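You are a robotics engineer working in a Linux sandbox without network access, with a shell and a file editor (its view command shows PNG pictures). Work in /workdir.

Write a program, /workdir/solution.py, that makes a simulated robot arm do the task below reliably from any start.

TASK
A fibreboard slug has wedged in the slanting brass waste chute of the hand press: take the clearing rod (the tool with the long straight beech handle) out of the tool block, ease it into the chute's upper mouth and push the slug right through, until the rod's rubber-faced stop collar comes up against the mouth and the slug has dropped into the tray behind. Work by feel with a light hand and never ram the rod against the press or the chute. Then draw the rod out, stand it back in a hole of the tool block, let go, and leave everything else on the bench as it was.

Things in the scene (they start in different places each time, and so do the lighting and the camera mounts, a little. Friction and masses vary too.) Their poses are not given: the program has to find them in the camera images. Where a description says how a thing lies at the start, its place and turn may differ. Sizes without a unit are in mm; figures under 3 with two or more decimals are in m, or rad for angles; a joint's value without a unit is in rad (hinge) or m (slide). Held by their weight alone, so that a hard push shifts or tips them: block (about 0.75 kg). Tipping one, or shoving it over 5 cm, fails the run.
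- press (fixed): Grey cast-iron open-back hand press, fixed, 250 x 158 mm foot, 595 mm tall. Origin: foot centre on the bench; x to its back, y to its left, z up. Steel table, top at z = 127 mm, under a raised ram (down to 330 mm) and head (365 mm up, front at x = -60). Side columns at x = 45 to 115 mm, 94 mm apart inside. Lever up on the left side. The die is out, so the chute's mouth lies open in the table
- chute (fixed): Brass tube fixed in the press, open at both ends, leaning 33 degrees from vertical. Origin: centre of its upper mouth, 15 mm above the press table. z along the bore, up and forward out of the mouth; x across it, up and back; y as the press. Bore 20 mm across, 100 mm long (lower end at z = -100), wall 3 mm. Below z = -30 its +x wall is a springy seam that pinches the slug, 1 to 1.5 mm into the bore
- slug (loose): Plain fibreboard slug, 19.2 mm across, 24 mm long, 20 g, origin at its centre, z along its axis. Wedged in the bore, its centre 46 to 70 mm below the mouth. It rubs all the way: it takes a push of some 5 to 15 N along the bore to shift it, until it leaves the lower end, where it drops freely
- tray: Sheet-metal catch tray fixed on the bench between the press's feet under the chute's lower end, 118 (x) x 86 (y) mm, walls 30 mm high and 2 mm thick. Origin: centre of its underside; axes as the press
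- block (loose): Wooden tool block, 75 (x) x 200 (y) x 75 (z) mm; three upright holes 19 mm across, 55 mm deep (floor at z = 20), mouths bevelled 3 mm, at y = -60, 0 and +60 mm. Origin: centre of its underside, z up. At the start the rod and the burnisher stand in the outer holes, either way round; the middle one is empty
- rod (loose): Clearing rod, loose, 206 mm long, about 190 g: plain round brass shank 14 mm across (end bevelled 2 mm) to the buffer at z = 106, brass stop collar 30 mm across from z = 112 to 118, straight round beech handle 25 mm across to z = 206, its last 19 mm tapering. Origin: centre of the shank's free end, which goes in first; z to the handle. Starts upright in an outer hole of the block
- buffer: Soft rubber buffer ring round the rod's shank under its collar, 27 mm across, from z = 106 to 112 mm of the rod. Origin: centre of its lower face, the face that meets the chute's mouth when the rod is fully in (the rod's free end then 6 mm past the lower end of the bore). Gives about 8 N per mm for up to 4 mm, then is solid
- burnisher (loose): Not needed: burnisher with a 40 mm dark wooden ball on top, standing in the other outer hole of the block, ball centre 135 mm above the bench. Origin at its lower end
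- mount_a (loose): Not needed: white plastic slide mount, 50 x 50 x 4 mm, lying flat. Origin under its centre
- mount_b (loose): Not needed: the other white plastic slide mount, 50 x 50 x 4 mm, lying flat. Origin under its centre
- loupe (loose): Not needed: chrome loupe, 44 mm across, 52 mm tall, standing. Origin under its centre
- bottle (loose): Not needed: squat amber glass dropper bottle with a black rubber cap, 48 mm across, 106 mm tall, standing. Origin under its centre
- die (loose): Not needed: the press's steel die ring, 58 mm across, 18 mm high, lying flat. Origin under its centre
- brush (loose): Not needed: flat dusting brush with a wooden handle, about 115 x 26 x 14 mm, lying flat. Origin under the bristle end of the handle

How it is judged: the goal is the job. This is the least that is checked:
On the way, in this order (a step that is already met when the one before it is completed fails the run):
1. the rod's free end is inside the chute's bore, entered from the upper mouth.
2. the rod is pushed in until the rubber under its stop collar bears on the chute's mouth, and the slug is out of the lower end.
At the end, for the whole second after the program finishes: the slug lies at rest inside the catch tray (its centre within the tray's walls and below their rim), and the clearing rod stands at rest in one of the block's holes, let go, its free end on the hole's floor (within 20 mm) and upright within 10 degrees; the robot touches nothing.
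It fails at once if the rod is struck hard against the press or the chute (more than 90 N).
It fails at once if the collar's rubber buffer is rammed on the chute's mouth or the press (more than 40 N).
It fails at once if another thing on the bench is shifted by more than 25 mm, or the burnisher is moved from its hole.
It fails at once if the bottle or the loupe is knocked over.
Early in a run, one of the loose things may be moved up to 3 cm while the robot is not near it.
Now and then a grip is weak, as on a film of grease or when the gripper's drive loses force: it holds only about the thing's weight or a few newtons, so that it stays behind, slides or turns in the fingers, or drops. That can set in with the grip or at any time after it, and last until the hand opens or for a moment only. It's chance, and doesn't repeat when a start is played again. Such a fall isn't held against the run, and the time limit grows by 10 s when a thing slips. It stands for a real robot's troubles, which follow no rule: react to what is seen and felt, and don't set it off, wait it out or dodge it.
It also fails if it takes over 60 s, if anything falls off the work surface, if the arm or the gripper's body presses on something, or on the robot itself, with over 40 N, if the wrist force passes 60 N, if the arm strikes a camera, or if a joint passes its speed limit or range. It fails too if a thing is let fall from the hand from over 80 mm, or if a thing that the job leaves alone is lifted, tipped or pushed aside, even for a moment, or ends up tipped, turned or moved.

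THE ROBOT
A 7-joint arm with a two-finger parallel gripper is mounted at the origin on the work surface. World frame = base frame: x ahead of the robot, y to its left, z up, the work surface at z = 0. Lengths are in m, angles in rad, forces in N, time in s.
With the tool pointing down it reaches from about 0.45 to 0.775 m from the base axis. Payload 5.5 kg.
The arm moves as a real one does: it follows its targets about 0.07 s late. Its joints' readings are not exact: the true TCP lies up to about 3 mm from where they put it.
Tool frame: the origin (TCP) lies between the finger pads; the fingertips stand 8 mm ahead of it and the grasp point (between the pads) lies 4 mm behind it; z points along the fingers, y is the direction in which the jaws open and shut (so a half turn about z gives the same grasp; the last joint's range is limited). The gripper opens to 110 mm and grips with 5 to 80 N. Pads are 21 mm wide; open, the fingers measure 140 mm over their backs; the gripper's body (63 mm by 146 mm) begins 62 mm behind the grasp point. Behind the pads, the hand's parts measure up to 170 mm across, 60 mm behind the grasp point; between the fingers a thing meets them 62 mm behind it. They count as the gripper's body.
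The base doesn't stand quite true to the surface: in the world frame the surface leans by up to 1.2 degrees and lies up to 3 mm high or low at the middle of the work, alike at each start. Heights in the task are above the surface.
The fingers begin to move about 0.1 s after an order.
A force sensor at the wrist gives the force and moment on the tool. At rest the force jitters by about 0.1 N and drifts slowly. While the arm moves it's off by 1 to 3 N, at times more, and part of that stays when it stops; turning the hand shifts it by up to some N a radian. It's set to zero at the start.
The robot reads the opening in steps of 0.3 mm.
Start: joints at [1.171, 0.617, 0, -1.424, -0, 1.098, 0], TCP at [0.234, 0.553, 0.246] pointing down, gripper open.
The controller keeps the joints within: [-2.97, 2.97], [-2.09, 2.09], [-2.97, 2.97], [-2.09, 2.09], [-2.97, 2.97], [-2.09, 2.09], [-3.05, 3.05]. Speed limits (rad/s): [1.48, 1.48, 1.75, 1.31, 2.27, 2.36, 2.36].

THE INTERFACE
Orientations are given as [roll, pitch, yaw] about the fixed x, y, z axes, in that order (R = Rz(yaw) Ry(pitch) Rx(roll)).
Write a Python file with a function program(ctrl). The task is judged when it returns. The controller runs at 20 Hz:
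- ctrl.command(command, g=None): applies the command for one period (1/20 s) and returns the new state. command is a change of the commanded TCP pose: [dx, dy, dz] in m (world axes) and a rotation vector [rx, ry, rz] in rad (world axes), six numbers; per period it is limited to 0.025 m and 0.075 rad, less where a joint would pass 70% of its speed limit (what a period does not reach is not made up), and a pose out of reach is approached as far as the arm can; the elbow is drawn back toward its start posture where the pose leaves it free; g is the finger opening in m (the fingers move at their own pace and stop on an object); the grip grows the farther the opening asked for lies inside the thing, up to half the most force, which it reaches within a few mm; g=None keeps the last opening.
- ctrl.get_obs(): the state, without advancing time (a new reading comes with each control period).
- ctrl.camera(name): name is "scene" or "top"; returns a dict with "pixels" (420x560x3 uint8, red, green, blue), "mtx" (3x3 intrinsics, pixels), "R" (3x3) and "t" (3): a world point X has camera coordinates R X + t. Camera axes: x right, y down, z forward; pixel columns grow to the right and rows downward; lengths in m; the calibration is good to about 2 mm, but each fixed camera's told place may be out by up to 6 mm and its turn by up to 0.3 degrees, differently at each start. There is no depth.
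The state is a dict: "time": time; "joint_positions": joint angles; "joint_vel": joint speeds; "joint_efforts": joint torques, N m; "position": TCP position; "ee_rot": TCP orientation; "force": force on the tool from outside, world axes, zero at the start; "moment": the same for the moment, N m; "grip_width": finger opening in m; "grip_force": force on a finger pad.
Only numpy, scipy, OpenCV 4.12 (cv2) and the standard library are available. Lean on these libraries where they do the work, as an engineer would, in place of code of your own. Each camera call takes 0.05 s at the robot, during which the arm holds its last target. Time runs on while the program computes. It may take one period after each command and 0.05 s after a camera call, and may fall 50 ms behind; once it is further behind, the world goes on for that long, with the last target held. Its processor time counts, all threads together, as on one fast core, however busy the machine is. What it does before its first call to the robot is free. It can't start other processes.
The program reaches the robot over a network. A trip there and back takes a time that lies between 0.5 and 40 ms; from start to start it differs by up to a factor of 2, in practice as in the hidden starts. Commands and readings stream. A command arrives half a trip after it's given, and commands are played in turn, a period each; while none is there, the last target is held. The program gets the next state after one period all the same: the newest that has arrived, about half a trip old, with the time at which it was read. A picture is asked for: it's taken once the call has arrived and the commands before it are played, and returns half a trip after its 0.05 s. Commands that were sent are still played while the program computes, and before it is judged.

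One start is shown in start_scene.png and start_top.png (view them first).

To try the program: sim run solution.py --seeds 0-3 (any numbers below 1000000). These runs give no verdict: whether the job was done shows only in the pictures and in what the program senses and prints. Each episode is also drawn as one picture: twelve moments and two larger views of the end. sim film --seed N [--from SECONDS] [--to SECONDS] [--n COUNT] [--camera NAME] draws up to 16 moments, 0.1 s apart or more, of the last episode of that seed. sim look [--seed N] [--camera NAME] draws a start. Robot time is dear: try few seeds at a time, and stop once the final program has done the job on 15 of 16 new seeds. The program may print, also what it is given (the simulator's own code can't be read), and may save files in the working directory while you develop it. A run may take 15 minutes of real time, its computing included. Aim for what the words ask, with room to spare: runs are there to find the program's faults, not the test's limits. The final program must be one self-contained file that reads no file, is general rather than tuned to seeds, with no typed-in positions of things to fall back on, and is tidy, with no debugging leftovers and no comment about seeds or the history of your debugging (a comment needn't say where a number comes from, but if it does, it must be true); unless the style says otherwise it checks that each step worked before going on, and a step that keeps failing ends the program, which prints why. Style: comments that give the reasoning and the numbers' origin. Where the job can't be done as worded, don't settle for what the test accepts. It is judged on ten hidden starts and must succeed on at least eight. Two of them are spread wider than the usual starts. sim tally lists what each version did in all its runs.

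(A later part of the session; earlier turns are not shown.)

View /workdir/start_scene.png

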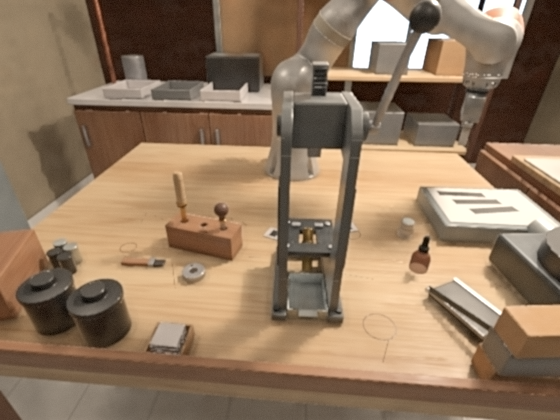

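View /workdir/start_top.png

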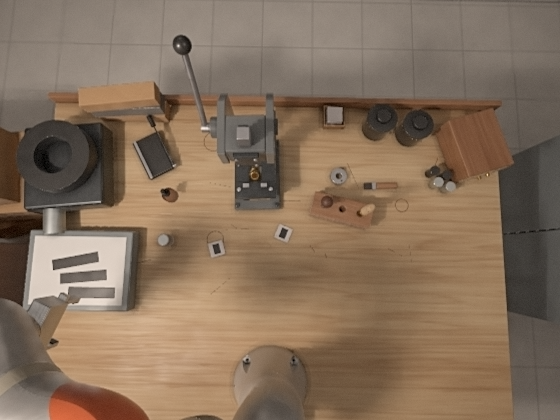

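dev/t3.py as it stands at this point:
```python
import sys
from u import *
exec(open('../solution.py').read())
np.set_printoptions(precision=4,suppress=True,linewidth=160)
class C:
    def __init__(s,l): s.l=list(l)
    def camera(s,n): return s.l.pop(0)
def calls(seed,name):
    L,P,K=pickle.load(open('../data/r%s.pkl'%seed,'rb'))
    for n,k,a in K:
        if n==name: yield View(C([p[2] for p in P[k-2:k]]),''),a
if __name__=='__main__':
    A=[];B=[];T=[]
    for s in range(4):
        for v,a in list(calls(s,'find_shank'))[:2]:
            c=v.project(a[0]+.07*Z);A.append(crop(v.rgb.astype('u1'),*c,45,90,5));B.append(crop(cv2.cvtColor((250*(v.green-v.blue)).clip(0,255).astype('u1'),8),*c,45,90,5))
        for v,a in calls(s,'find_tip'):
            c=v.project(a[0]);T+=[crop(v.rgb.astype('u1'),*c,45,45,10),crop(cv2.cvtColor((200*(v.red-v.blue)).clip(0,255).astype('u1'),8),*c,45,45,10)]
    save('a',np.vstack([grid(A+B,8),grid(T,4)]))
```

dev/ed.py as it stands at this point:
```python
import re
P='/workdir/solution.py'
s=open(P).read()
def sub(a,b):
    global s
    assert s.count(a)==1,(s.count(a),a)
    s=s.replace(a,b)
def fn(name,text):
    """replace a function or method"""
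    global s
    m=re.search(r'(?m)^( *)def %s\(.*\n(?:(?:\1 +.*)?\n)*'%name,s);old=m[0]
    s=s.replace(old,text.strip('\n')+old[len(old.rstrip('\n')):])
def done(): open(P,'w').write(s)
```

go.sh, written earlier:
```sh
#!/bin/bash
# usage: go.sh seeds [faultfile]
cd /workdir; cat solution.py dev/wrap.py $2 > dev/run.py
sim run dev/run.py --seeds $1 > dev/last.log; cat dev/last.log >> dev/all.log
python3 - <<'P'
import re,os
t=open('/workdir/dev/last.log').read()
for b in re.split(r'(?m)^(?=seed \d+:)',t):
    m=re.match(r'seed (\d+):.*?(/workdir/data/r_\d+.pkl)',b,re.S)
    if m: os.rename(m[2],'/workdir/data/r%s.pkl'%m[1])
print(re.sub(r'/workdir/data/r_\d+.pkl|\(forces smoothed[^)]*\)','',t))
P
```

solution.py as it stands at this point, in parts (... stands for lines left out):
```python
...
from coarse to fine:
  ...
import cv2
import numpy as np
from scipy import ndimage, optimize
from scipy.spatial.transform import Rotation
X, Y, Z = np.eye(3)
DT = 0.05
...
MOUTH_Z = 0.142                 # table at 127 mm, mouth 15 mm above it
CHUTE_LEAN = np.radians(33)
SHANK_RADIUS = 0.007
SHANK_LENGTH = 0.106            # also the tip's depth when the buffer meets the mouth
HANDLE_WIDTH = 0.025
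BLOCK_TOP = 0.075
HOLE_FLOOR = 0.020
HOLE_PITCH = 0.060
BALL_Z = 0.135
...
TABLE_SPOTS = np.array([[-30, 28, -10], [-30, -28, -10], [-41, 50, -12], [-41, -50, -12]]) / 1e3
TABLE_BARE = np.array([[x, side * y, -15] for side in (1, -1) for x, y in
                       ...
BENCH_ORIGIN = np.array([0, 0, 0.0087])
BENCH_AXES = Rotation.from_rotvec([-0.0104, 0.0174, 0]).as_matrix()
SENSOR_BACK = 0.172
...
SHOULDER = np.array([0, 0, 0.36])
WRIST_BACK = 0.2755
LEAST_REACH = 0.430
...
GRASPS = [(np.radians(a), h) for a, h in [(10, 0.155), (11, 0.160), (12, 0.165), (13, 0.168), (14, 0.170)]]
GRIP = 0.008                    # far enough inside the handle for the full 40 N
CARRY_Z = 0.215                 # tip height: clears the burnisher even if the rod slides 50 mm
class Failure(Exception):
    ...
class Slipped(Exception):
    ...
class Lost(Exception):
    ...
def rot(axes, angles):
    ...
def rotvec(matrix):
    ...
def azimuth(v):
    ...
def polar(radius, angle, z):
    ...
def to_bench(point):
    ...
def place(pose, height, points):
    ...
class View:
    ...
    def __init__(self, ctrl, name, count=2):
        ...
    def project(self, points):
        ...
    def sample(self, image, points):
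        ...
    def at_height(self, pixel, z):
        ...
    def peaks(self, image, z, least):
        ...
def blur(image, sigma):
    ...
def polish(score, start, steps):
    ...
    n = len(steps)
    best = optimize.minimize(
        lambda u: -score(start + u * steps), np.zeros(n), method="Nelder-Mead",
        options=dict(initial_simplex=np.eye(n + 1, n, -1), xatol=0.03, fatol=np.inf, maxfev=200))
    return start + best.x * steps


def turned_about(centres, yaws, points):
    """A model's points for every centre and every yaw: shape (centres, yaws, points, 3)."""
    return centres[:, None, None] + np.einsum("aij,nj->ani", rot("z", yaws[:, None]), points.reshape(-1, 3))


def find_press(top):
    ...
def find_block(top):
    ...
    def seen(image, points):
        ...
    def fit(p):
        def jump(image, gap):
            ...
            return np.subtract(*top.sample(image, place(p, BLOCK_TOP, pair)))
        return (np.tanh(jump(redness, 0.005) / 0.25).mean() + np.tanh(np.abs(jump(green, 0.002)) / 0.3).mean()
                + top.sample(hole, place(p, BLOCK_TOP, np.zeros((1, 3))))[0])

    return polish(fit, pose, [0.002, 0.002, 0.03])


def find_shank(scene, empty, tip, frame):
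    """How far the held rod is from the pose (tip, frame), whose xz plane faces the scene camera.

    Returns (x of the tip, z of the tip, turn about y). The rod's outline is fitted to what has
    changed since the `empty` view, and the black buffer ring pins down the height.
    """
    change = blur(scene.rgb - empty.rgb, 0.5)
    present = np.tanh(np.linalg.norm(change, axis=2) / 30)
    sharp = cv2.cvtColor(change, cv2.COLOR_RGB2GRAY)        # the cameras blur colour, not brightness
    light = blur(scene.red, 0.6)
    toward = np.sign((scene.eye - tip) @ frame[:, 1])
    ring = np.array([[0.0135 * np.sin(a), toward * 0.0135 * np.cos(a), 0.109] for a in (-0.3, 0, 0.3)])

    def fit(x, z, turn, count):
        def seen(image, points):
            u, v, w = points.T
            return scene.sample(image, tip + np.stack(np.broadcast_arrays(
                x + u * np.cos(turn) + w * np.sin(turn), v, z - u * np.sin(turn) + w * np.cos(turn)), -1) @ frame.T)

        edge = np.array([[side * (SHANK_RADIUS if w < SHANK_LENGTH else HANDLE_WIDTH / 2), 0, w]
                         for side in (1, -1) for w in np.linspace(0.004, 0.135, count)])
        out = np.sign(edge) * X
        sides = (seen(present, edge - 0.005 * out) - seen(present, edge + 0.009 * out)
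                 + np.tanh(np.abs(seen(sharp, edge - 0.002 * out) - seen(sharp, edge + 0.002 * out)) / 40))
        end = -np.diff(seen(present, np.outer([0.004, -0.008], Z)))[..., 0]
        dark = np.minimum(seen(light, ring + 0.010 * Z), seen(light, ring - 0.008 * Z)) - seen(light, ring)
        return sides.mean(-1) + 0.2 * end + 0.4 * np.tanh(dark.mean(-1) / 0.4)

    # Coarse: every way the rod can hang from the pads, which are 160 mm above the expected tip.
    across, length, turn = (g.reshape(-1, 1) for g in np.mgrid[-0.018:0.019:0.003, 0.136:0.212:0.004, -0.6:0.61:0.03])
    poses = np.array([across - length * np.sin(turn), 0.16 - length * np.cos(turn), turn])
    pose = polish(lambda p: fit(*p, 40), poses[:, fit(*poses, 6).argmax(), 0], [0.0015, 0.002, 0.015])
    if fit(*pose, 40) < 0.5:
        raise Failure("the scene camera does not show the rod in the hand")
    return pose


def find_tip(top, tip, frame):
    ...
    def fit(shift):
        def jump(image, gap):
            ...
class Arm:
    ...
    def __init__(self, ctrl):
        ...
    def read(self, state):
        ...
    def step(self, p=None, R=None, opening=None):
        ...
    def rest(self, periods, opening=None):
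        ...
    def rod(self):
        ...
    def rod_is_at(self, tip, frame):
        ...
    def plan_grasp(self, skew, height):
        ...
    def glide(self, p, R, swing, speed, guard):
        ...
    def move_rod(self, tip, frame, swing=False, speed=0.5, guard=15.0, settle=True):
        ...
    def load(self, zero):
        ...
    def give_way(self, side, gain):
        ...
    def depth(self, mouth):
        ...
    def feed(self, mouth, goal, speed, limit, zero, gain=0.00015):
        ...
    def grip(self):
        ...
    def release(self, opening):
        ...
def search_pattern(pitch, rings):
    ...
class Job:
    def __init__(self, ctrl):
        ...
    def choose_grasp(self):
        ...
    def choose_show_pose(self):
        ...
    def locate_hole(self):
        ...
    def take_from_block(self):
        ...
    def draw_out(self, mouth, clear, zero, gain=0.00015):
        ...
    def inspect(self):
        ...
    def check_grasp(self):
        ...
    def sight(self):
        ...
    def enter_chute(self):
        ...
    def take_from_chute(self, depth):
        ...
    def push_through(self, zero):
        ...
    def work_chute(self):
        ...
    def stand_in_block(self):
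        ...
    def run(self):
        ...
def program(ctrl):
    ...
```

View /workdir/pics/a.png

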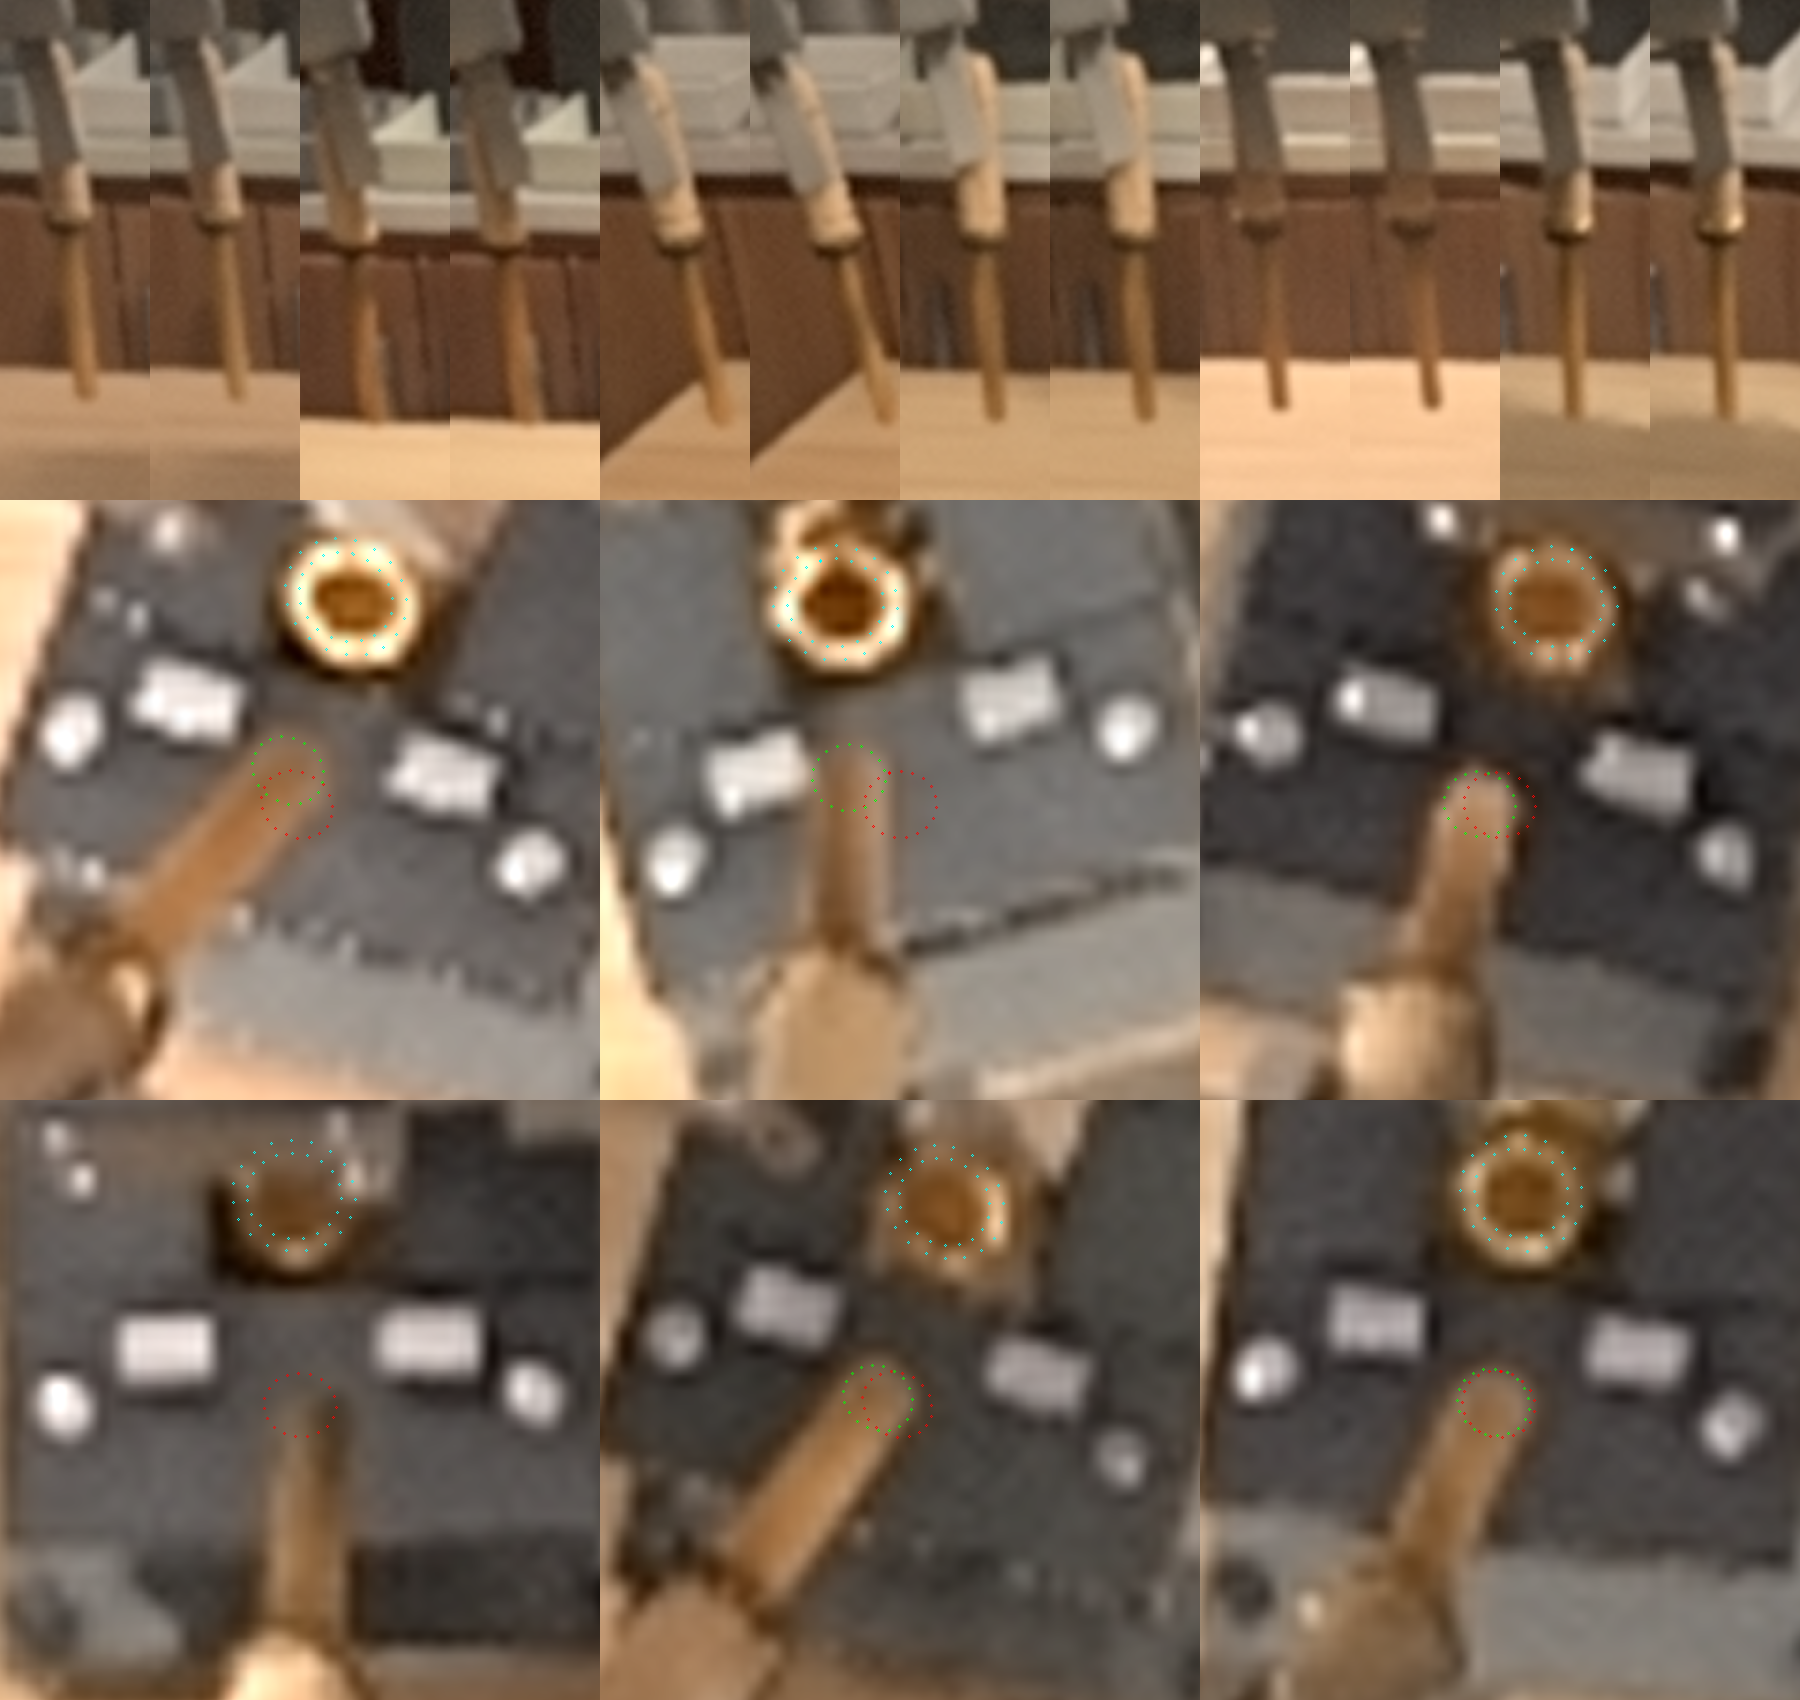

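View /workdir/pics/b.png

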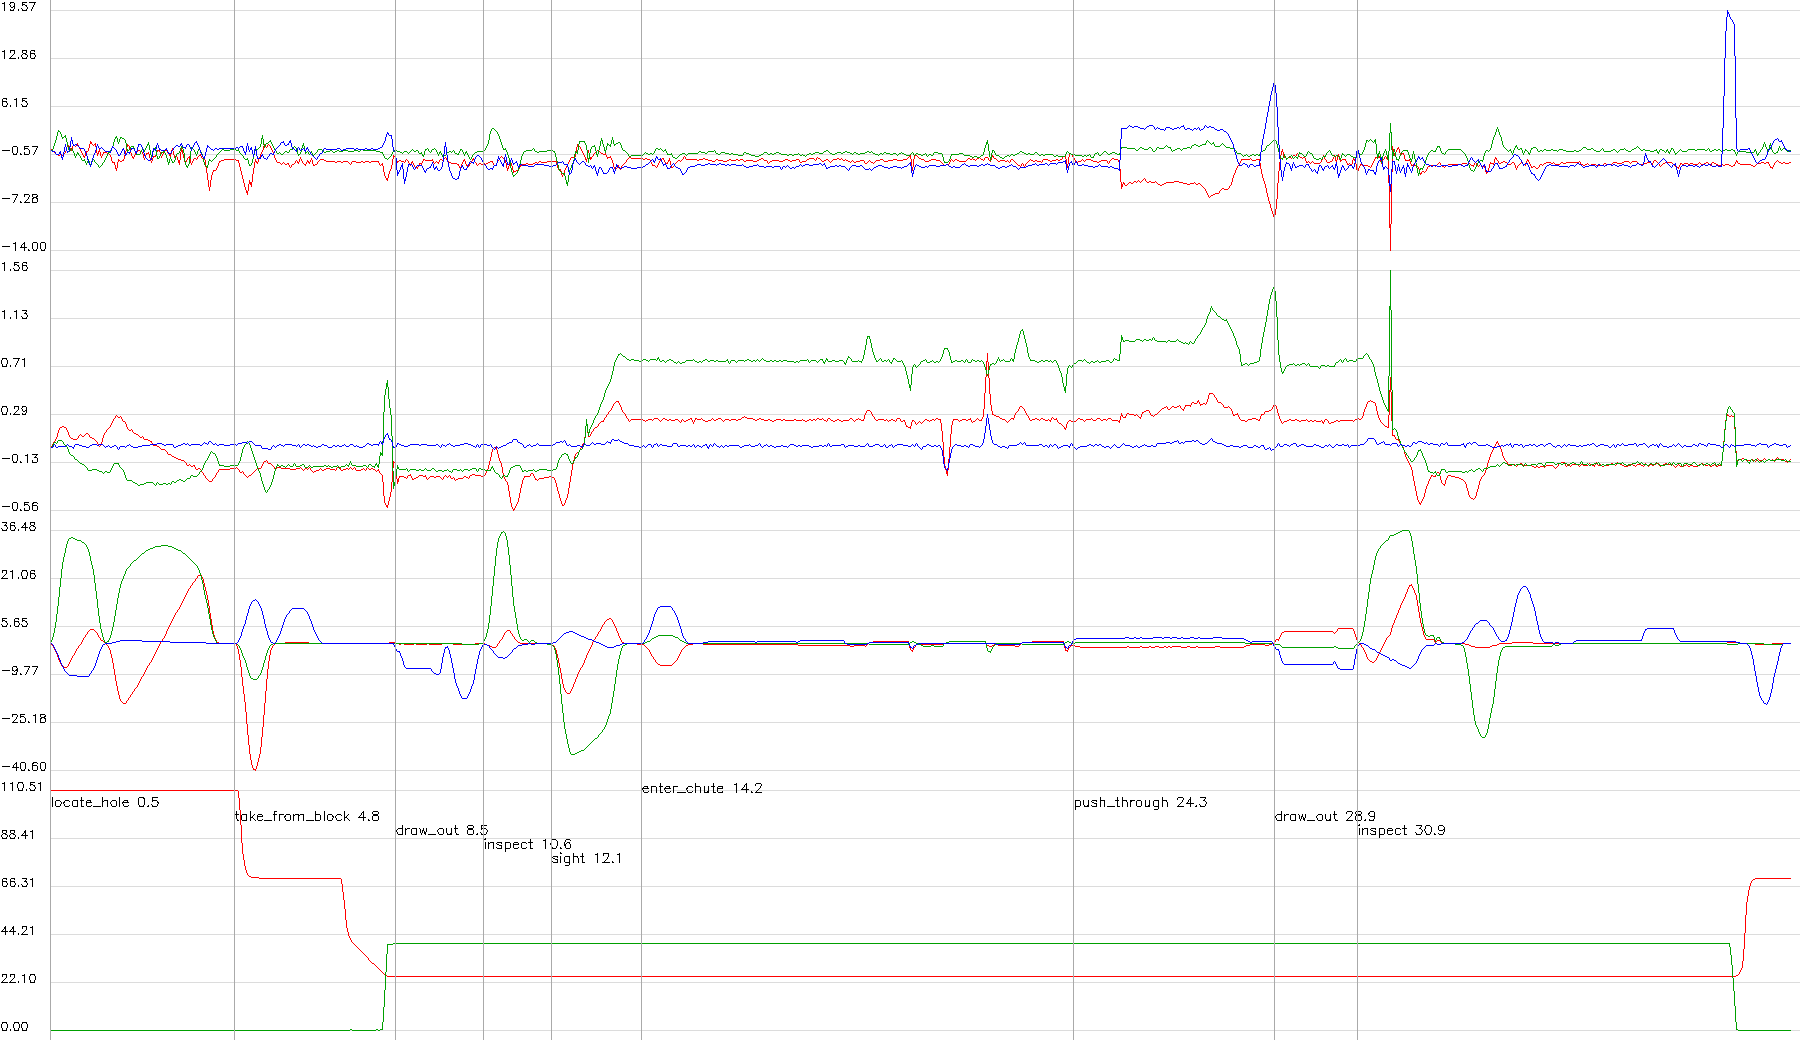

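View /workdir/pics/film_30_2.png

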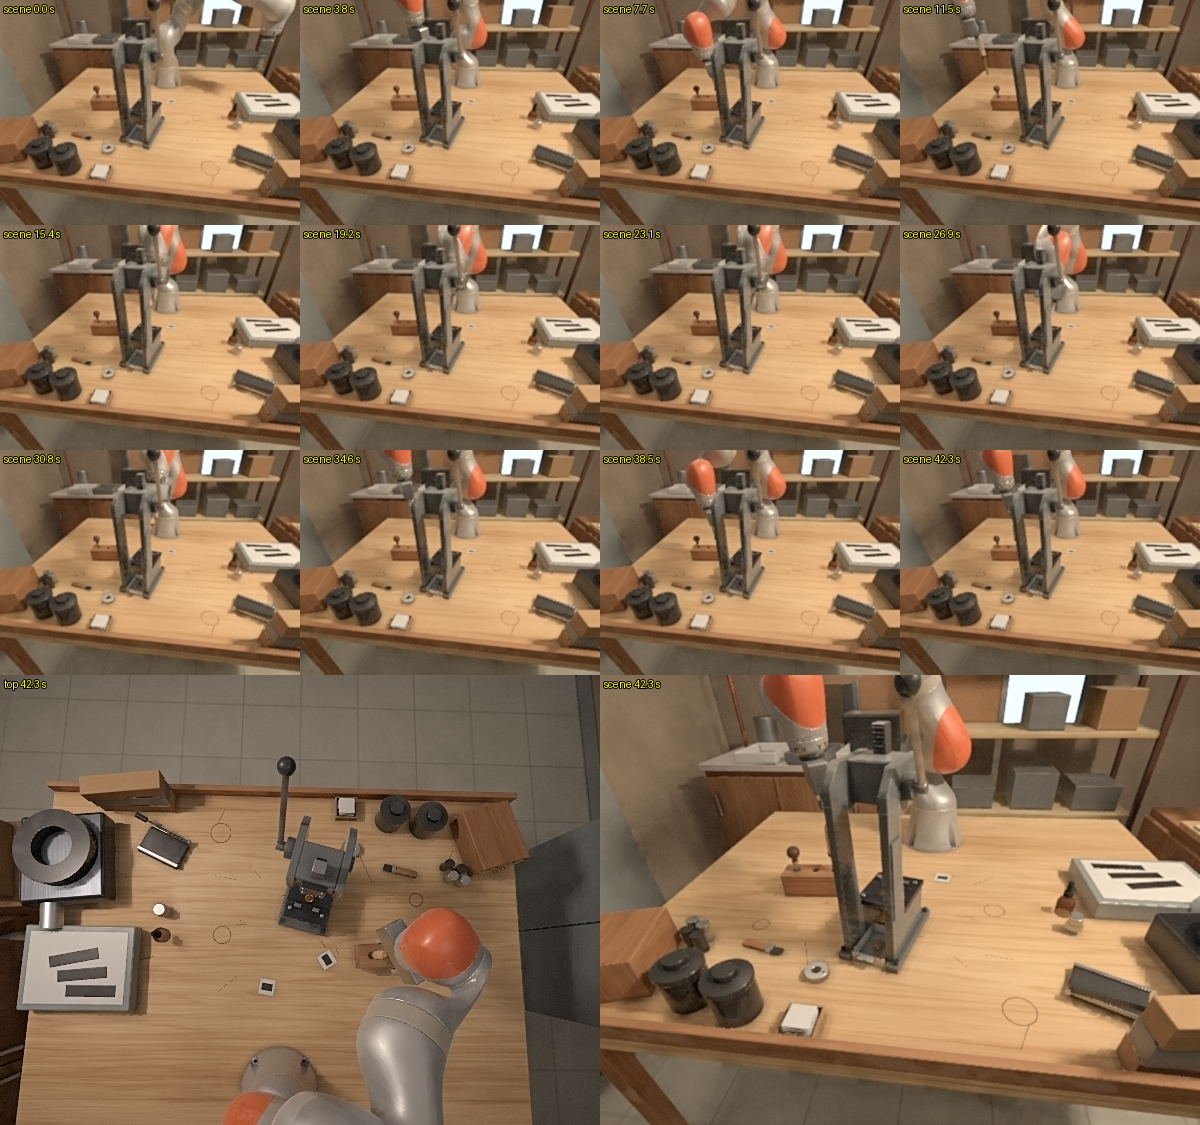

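```bash
cd /workdir/dev; cat > fing.py <<'E'
def _run(self):
    arm = self.arm
    arm.plan_grasp(*self.grasp)
    via = azimuth(arm.p) + self.side * 0.35
    arm.move_rod(polar(0.36, via, 0.18), rot("z", via - 0.2), swing=True, settle=False)
    tcp = polar(0.42, azimuth(self.block) + self.side * 0.3, 0.30)
    ray = tcp - self.top.eye
    frame = rot("z", azimuth(ray)) @ rot("y", np.radians(50) - np.arctan2(np.hypot(*ray[:2]), -ray[2]) - self.grasp[0])
    arm.move_rod(tcp - self.grasp[1] * frame[:, 2], frame, swing=True)
    View(self.ctrl,'top');arm.rest(7,.06);View(self.ctrl,'top')
    _w.calls.append(('fing',0,[arm.p,arm.R,arm.width]))
Job.run=_run
E
./go.sh 0-9 dev/fing.py | grep -E "seed.*ran|peaks|qmax"; for i in 0 1 2 3 4 5 6 7 8 9; do mv ../data/r$i.pkl ../data/f$i.pkl; done
python3 - <<'E'
from t3 import *
A=[]
for s in range(10):
    L,P,K=pickle.load(open('../data/f%s.pkl'%s,'rb'));p,R,w=K[-1][2]
    a,b=View(C([x[2] for x in P[-4:-2]]),''),View(C([x[2] for x in P[-2:]]),'');c=a.project(p)
    for im in(a.rgb,b.rgb,128+a.rgb-b.rgb): A.append(crop(im.clip(0,255).astype('u1'),c[0]+5,c[1],60,80,5))
    print(w,find_block(b))
save('a',grid(A,6))
E
```

View /workdir/pics/a.png

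```text
seed 0: ran (6.87 s, 0.07 s of it while the program computed)
  peaks : {'wrist_N': 3.18, 'joint_speed': 0.51}
    qmax [1.17 0.62 0.63 1.87 0.57 1.48 0.63] Fmax (10.1, 4.5) 
seed 1: ran (6.77 s, 0.05 s of it while the program computed)
  peaks : {'wrist_N': 3.24, 'joint_speed': 0.52}
    qmax [1.17 0.62 0.63 1.87 0.55 1.5  0.58] Fmax (6.8, 4.45) 
seed 2: ran (6.84 s, 0.07 s of it while the program computed)
  peaks : {'wrist_N': 3.25, 'joint_speed': 0.52}
    qmax [1.17 0.62 0.63 1.87 0.55 1.48 0.6 ] Fmax (5.6, 4.5083) 
seed 3: ran (6.59 s)
  peaks : {'wrist_N': 3.27, 'joint_speed': 0.48}
    qmax [1.17 0.62 0.57 1.84 0.64 1.49 0.68] Fmax (4.2, 4.35) 
seed 4: ran (6.77 s, 0.05 s of it while the program computed)
  peaks : {'wrist_N': 3.08, 'joint_speed': 0.5}
    qmax [1.17 0.62 0.57 1.87 0.62 1.53 0.62] Fmax (5.5, 2.9417) 
seed 5: ran (6.67 s)
  peaks : {'wrist_N': 3.08, 'joint_speed': 0.49}
    qmax [1.17 0.62 0.57 1.87 0.62 1.51 0.64] Fmax (7.3, 4.0417) 
seed 6: ran (6.84 s, 0.07 s of it while the program computed)
  peaks : {'wrist_N': 3.07, 'joint_speed': 0.45}
    qmax [1.17 0.62 0.57 1.87 0.72 1.47 0.73] Fmax (7.1, 4.5083) 
seed 7: ran (6.85 s, 0.07 s of it while the program computed)
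  peaks : {'wrist_N': 3.2, 'joint_speed': 0.51}
    qmax [1.17 0.62 0.61 1.87 0.57 1.51 0.6 ] Fmax (7.0, 4.5167) 
seed 8: ran (6.94 s, 0.07 s of it while the program computed)
  peaks : {'wrist_N': 3.23, 'joint_speed': 0.52}
    qmax [1.17 0.62 0.65 1.87 0.54 1.45 0.62] Fmax (6.7, 4.0583) 
seed 9: ran (6.72 s, 0.05 s of it while the program computed)
  peaks : {'wrist_N': 3.08, 'joint_speed': 0.49}
    qmax [1.17 0.62 0.56 1.87 0.64 1.52 0.65] Fmax (5.4, 4.3917) 
0.062376 [ 0.506  -0.4053 -0.2591]
0.061698 [ 0.4214 -0.3604 -3.1755]
0.062715 [ 0.4169 -0.34   -3.0416]
0.062376 [ 0.4536 -0.2121  0.3628]
0.062715 [ 0.4662 -0.2501  3.0792]
0.062715 [ 0.4216 -0.197   0.2728]
0.062715 [ 0.4605 -0.146   0.2346]
0.062715 [ 0.516  -0.3755  0.0308]
0.062715 [ 0.3617 -0.351  -3.1991]
0.062715 [ 0.5231 -0.2314 -2.9128]
```

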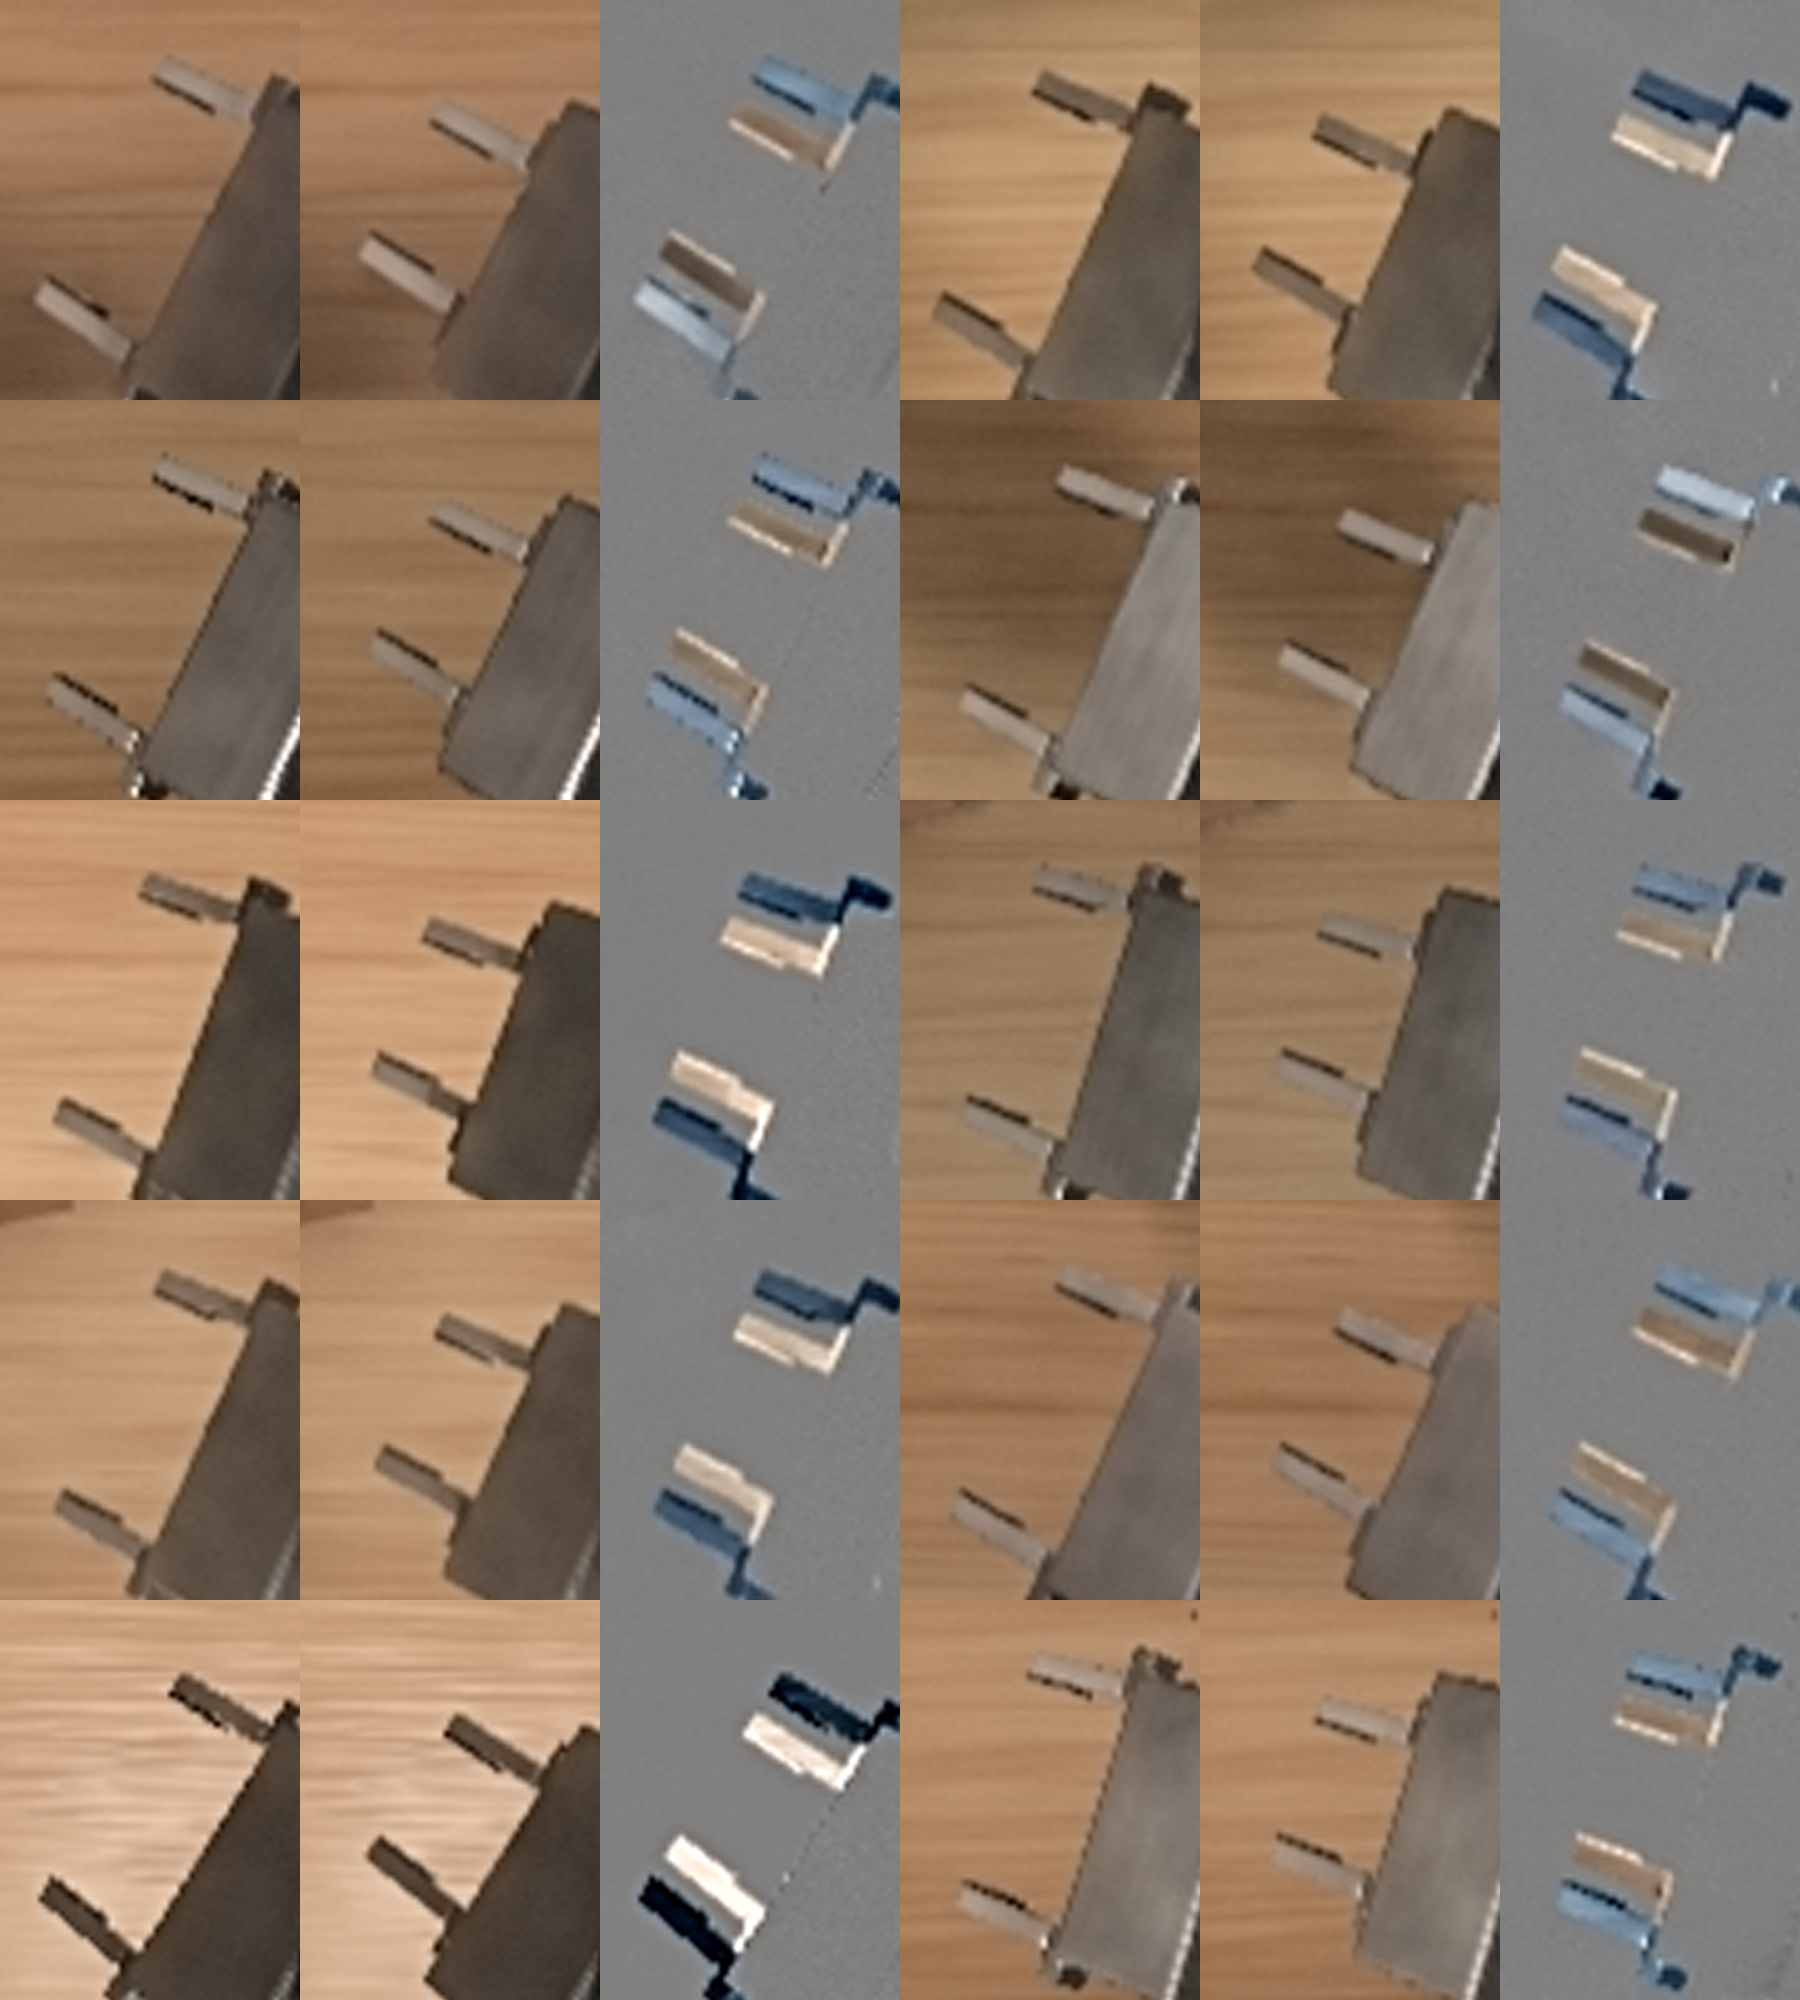

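```bash
cd /workdir/dev; for i in 0 1 2 3 4 5; do cp ../data/r$i.pkl ../data/rp$i.pkl; done; python3 - <<'E'
from ed import *
sub('def find_shank(','''def find_pads(opened, narrowed, tcp, tool, width):
    """How far (x, y) the top camera puts the open finger pads from where the arm has them.

    The black pads are seen edge-on, as two dark dashes that are gone in the `narrowed` view.
    """
    dark = blur(narrowed.red - opened.red, 0.6)
    ray = (tcp - opened.eye) / np.linalg.norm(tcp - opened.eye)
    along = np.cross(tool[:, 1], ray)
    half = np.abs(along @ tool) @ [0.0105, 0, 0.012]        # a pad is 21 x 24 mm, centred on the grasp point

    def strip(shift, span, gap):
        line = tcp - 0.004 * tool[:, 2] + np.outer(np.r_[span, -span], along)
        points = np.vstack([line + side * (width / 2 + gap) * tool[:, 1] for side in (1, -1)])
        return opened.sample(dark, (shift @ [X, Y])[..., None, :] + points).mean(-1)

    def fit(shift):
        dash, end = np.linspace(0.001, half - 0.002, 6), np.array([0.001, 0.002, 0.003])
        return (strip(shift, dash, 0.001) - strip(shift, dash, -0.002)
                + strip(shift, half - end, 0.001) - strip(shift, half + end, 0.001))

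    shift = best_shift(fit, 0.02)
    if fit(shift) < 0.25:
        raise Failure("the top camera does not show the fingers")
    return shift @ [X, Y]


def find_shank(''')
sub('def turned_about(','''def best_shift(score, reach):
    """The (x, y) within `reach` that scores best."""
    shifts = np.mgrid[-reach:reach:0.001, -reach:reach:0.001].reshape(2, -1).T
    return polish(score, shifts[score(shifts).argmax()], [0.001, 0.001])


def turned_about(''')
done()
E
cat > t5.py <<'E'
from t3 import *
import time
def model_fit(top, empty, tip, frame, zlo,zhi, dbg=None):
    zoom,roam=3,7
    a=np.linspace(0,2*np.pi,24)[:,None];ring=np.cos(a)*frame[:,0]+np.sin(a)*frame[:,1]
    pixel=top.project(tip);half=28
    def draw(r,z0,z1):
        m=np.zeros((2*half*zoom+1,)*2,np.float32)
        pts=top.project(np.vstack([tip+r*ring+z*frame[:,2] for z in(z0,z1)]))
        return cv2.fillConvexPoly(m,cv2.convexHull(np.round((pts-pixel+half)*zoom).astype(np.int32)),1)
    model=np.max([draw(.007,.002,.106),draw(.015,.112,.118),draw(.0125,.118,.16)],0)
    mask=np.maximum(draw(.016,zlo,min(zhi,.1)),draw(.026,.1,zhi)*(zhi>.1))
    warm=lambda v:v.rgb[...,0]-v.rgb[...,2]
    w=cv2.warpAffine(warm(top),np.c_[zoom*np.eye(2),(half+roam-pixel)*zoom],(2*(half+roam)*zoom+1,)*2,flags=cv2.INTER_CUBIC)
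    m=cv2.matchTemplate(w,blur(model,1.5*zoom),cv2.TM_CCOEFF_NORMED,mask=mask)
    _,q,_,c=cv2.minMaxLoc(m)
    if dbg is not None: dbg.append(cv2.resize((w*2.5).clip(0,255).astype('u1'),None,fx=2.5,fy=2.5))
    return top.at_height(pixel+np.array(c)/zoom-roam,tip[2])-tip,q
D=[]
for s in range(10):
    L,P,K=pickle.load(open('../data/f%s.pkl'%s,'rb'));p,R,w=K[-1][2]
    a,b=View(C([x[2] for x in P[-4:-2]]),''),View(C([x[2] for x in P[-2:]]),'')
    print(s,'pads',(find_pads(a,b,p,R,.1105)*1e3).round(1),(find_pads(b,a,p,R,.061)*1e3).round(1))
    if s<6:
        v,a=next(calls('p%d'%s,'find_tip'));K=pickle.load(open('../data/rp%s.pkl'%s,'rb'))[2]
        t=[k[2] for k in K if k[0]=='truth']
        print('    need',((t[0][1]-t[0][0])@a[1]*1e3).round(1)[:2] if t else None,end=' ')
        for z in((0,.04),(0,.125),(.07,.125)):
            r,q=model_fit(v,None,*a,*z,D if z[0] else None);print((r@a[1]*1e3).round(1)[:2],round(q,2),end=' ')
        print()
save('a',grid(D,3))
E
python3 t5.py
```

View /workdir/pics/a.png

```text
0 pads [ 4.1 -0.1  0. ] [ 3.9 -0.8  0. ]
cp: cannot stat '../data/r0.pkl': No such file or directory
cp: cannot stat '../data/r1.pkl': No such file or directory
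cp: cannot stat '../data/r2.pkl': No such file or directory
cp: cannot stat '../data/r3.pkl': No such file or directory
cp: cannot stat '../data/r4.pkl': No such file or directory
cp: cannot stat '../data/r5.pkl': No such file or directory
Traceback (most recent call last):
  File "/workdir/dev/t5.py", line 25, in <module>
    v,a=next(calls('p%d'%s,'find_tip'));K=pickle.load(open('../data/rp%s.pkl'%s,'rb'))[2]
        ~~~~^^^^^^^^^^^^^^^^^^^^^^^^^^^
  File "/workdir/dev/t3.py", line 9, in calls
    L,P,K=pickle.load(open('../data/r%s.pkl'%seed,'rb'))
                      ~~~~^^^^^^^^^^^^^^^^^^^^^^^^^^^^^
FileNotFoundError: [Errno 2] No such file or directory: '../data/rp0.pkl'
```

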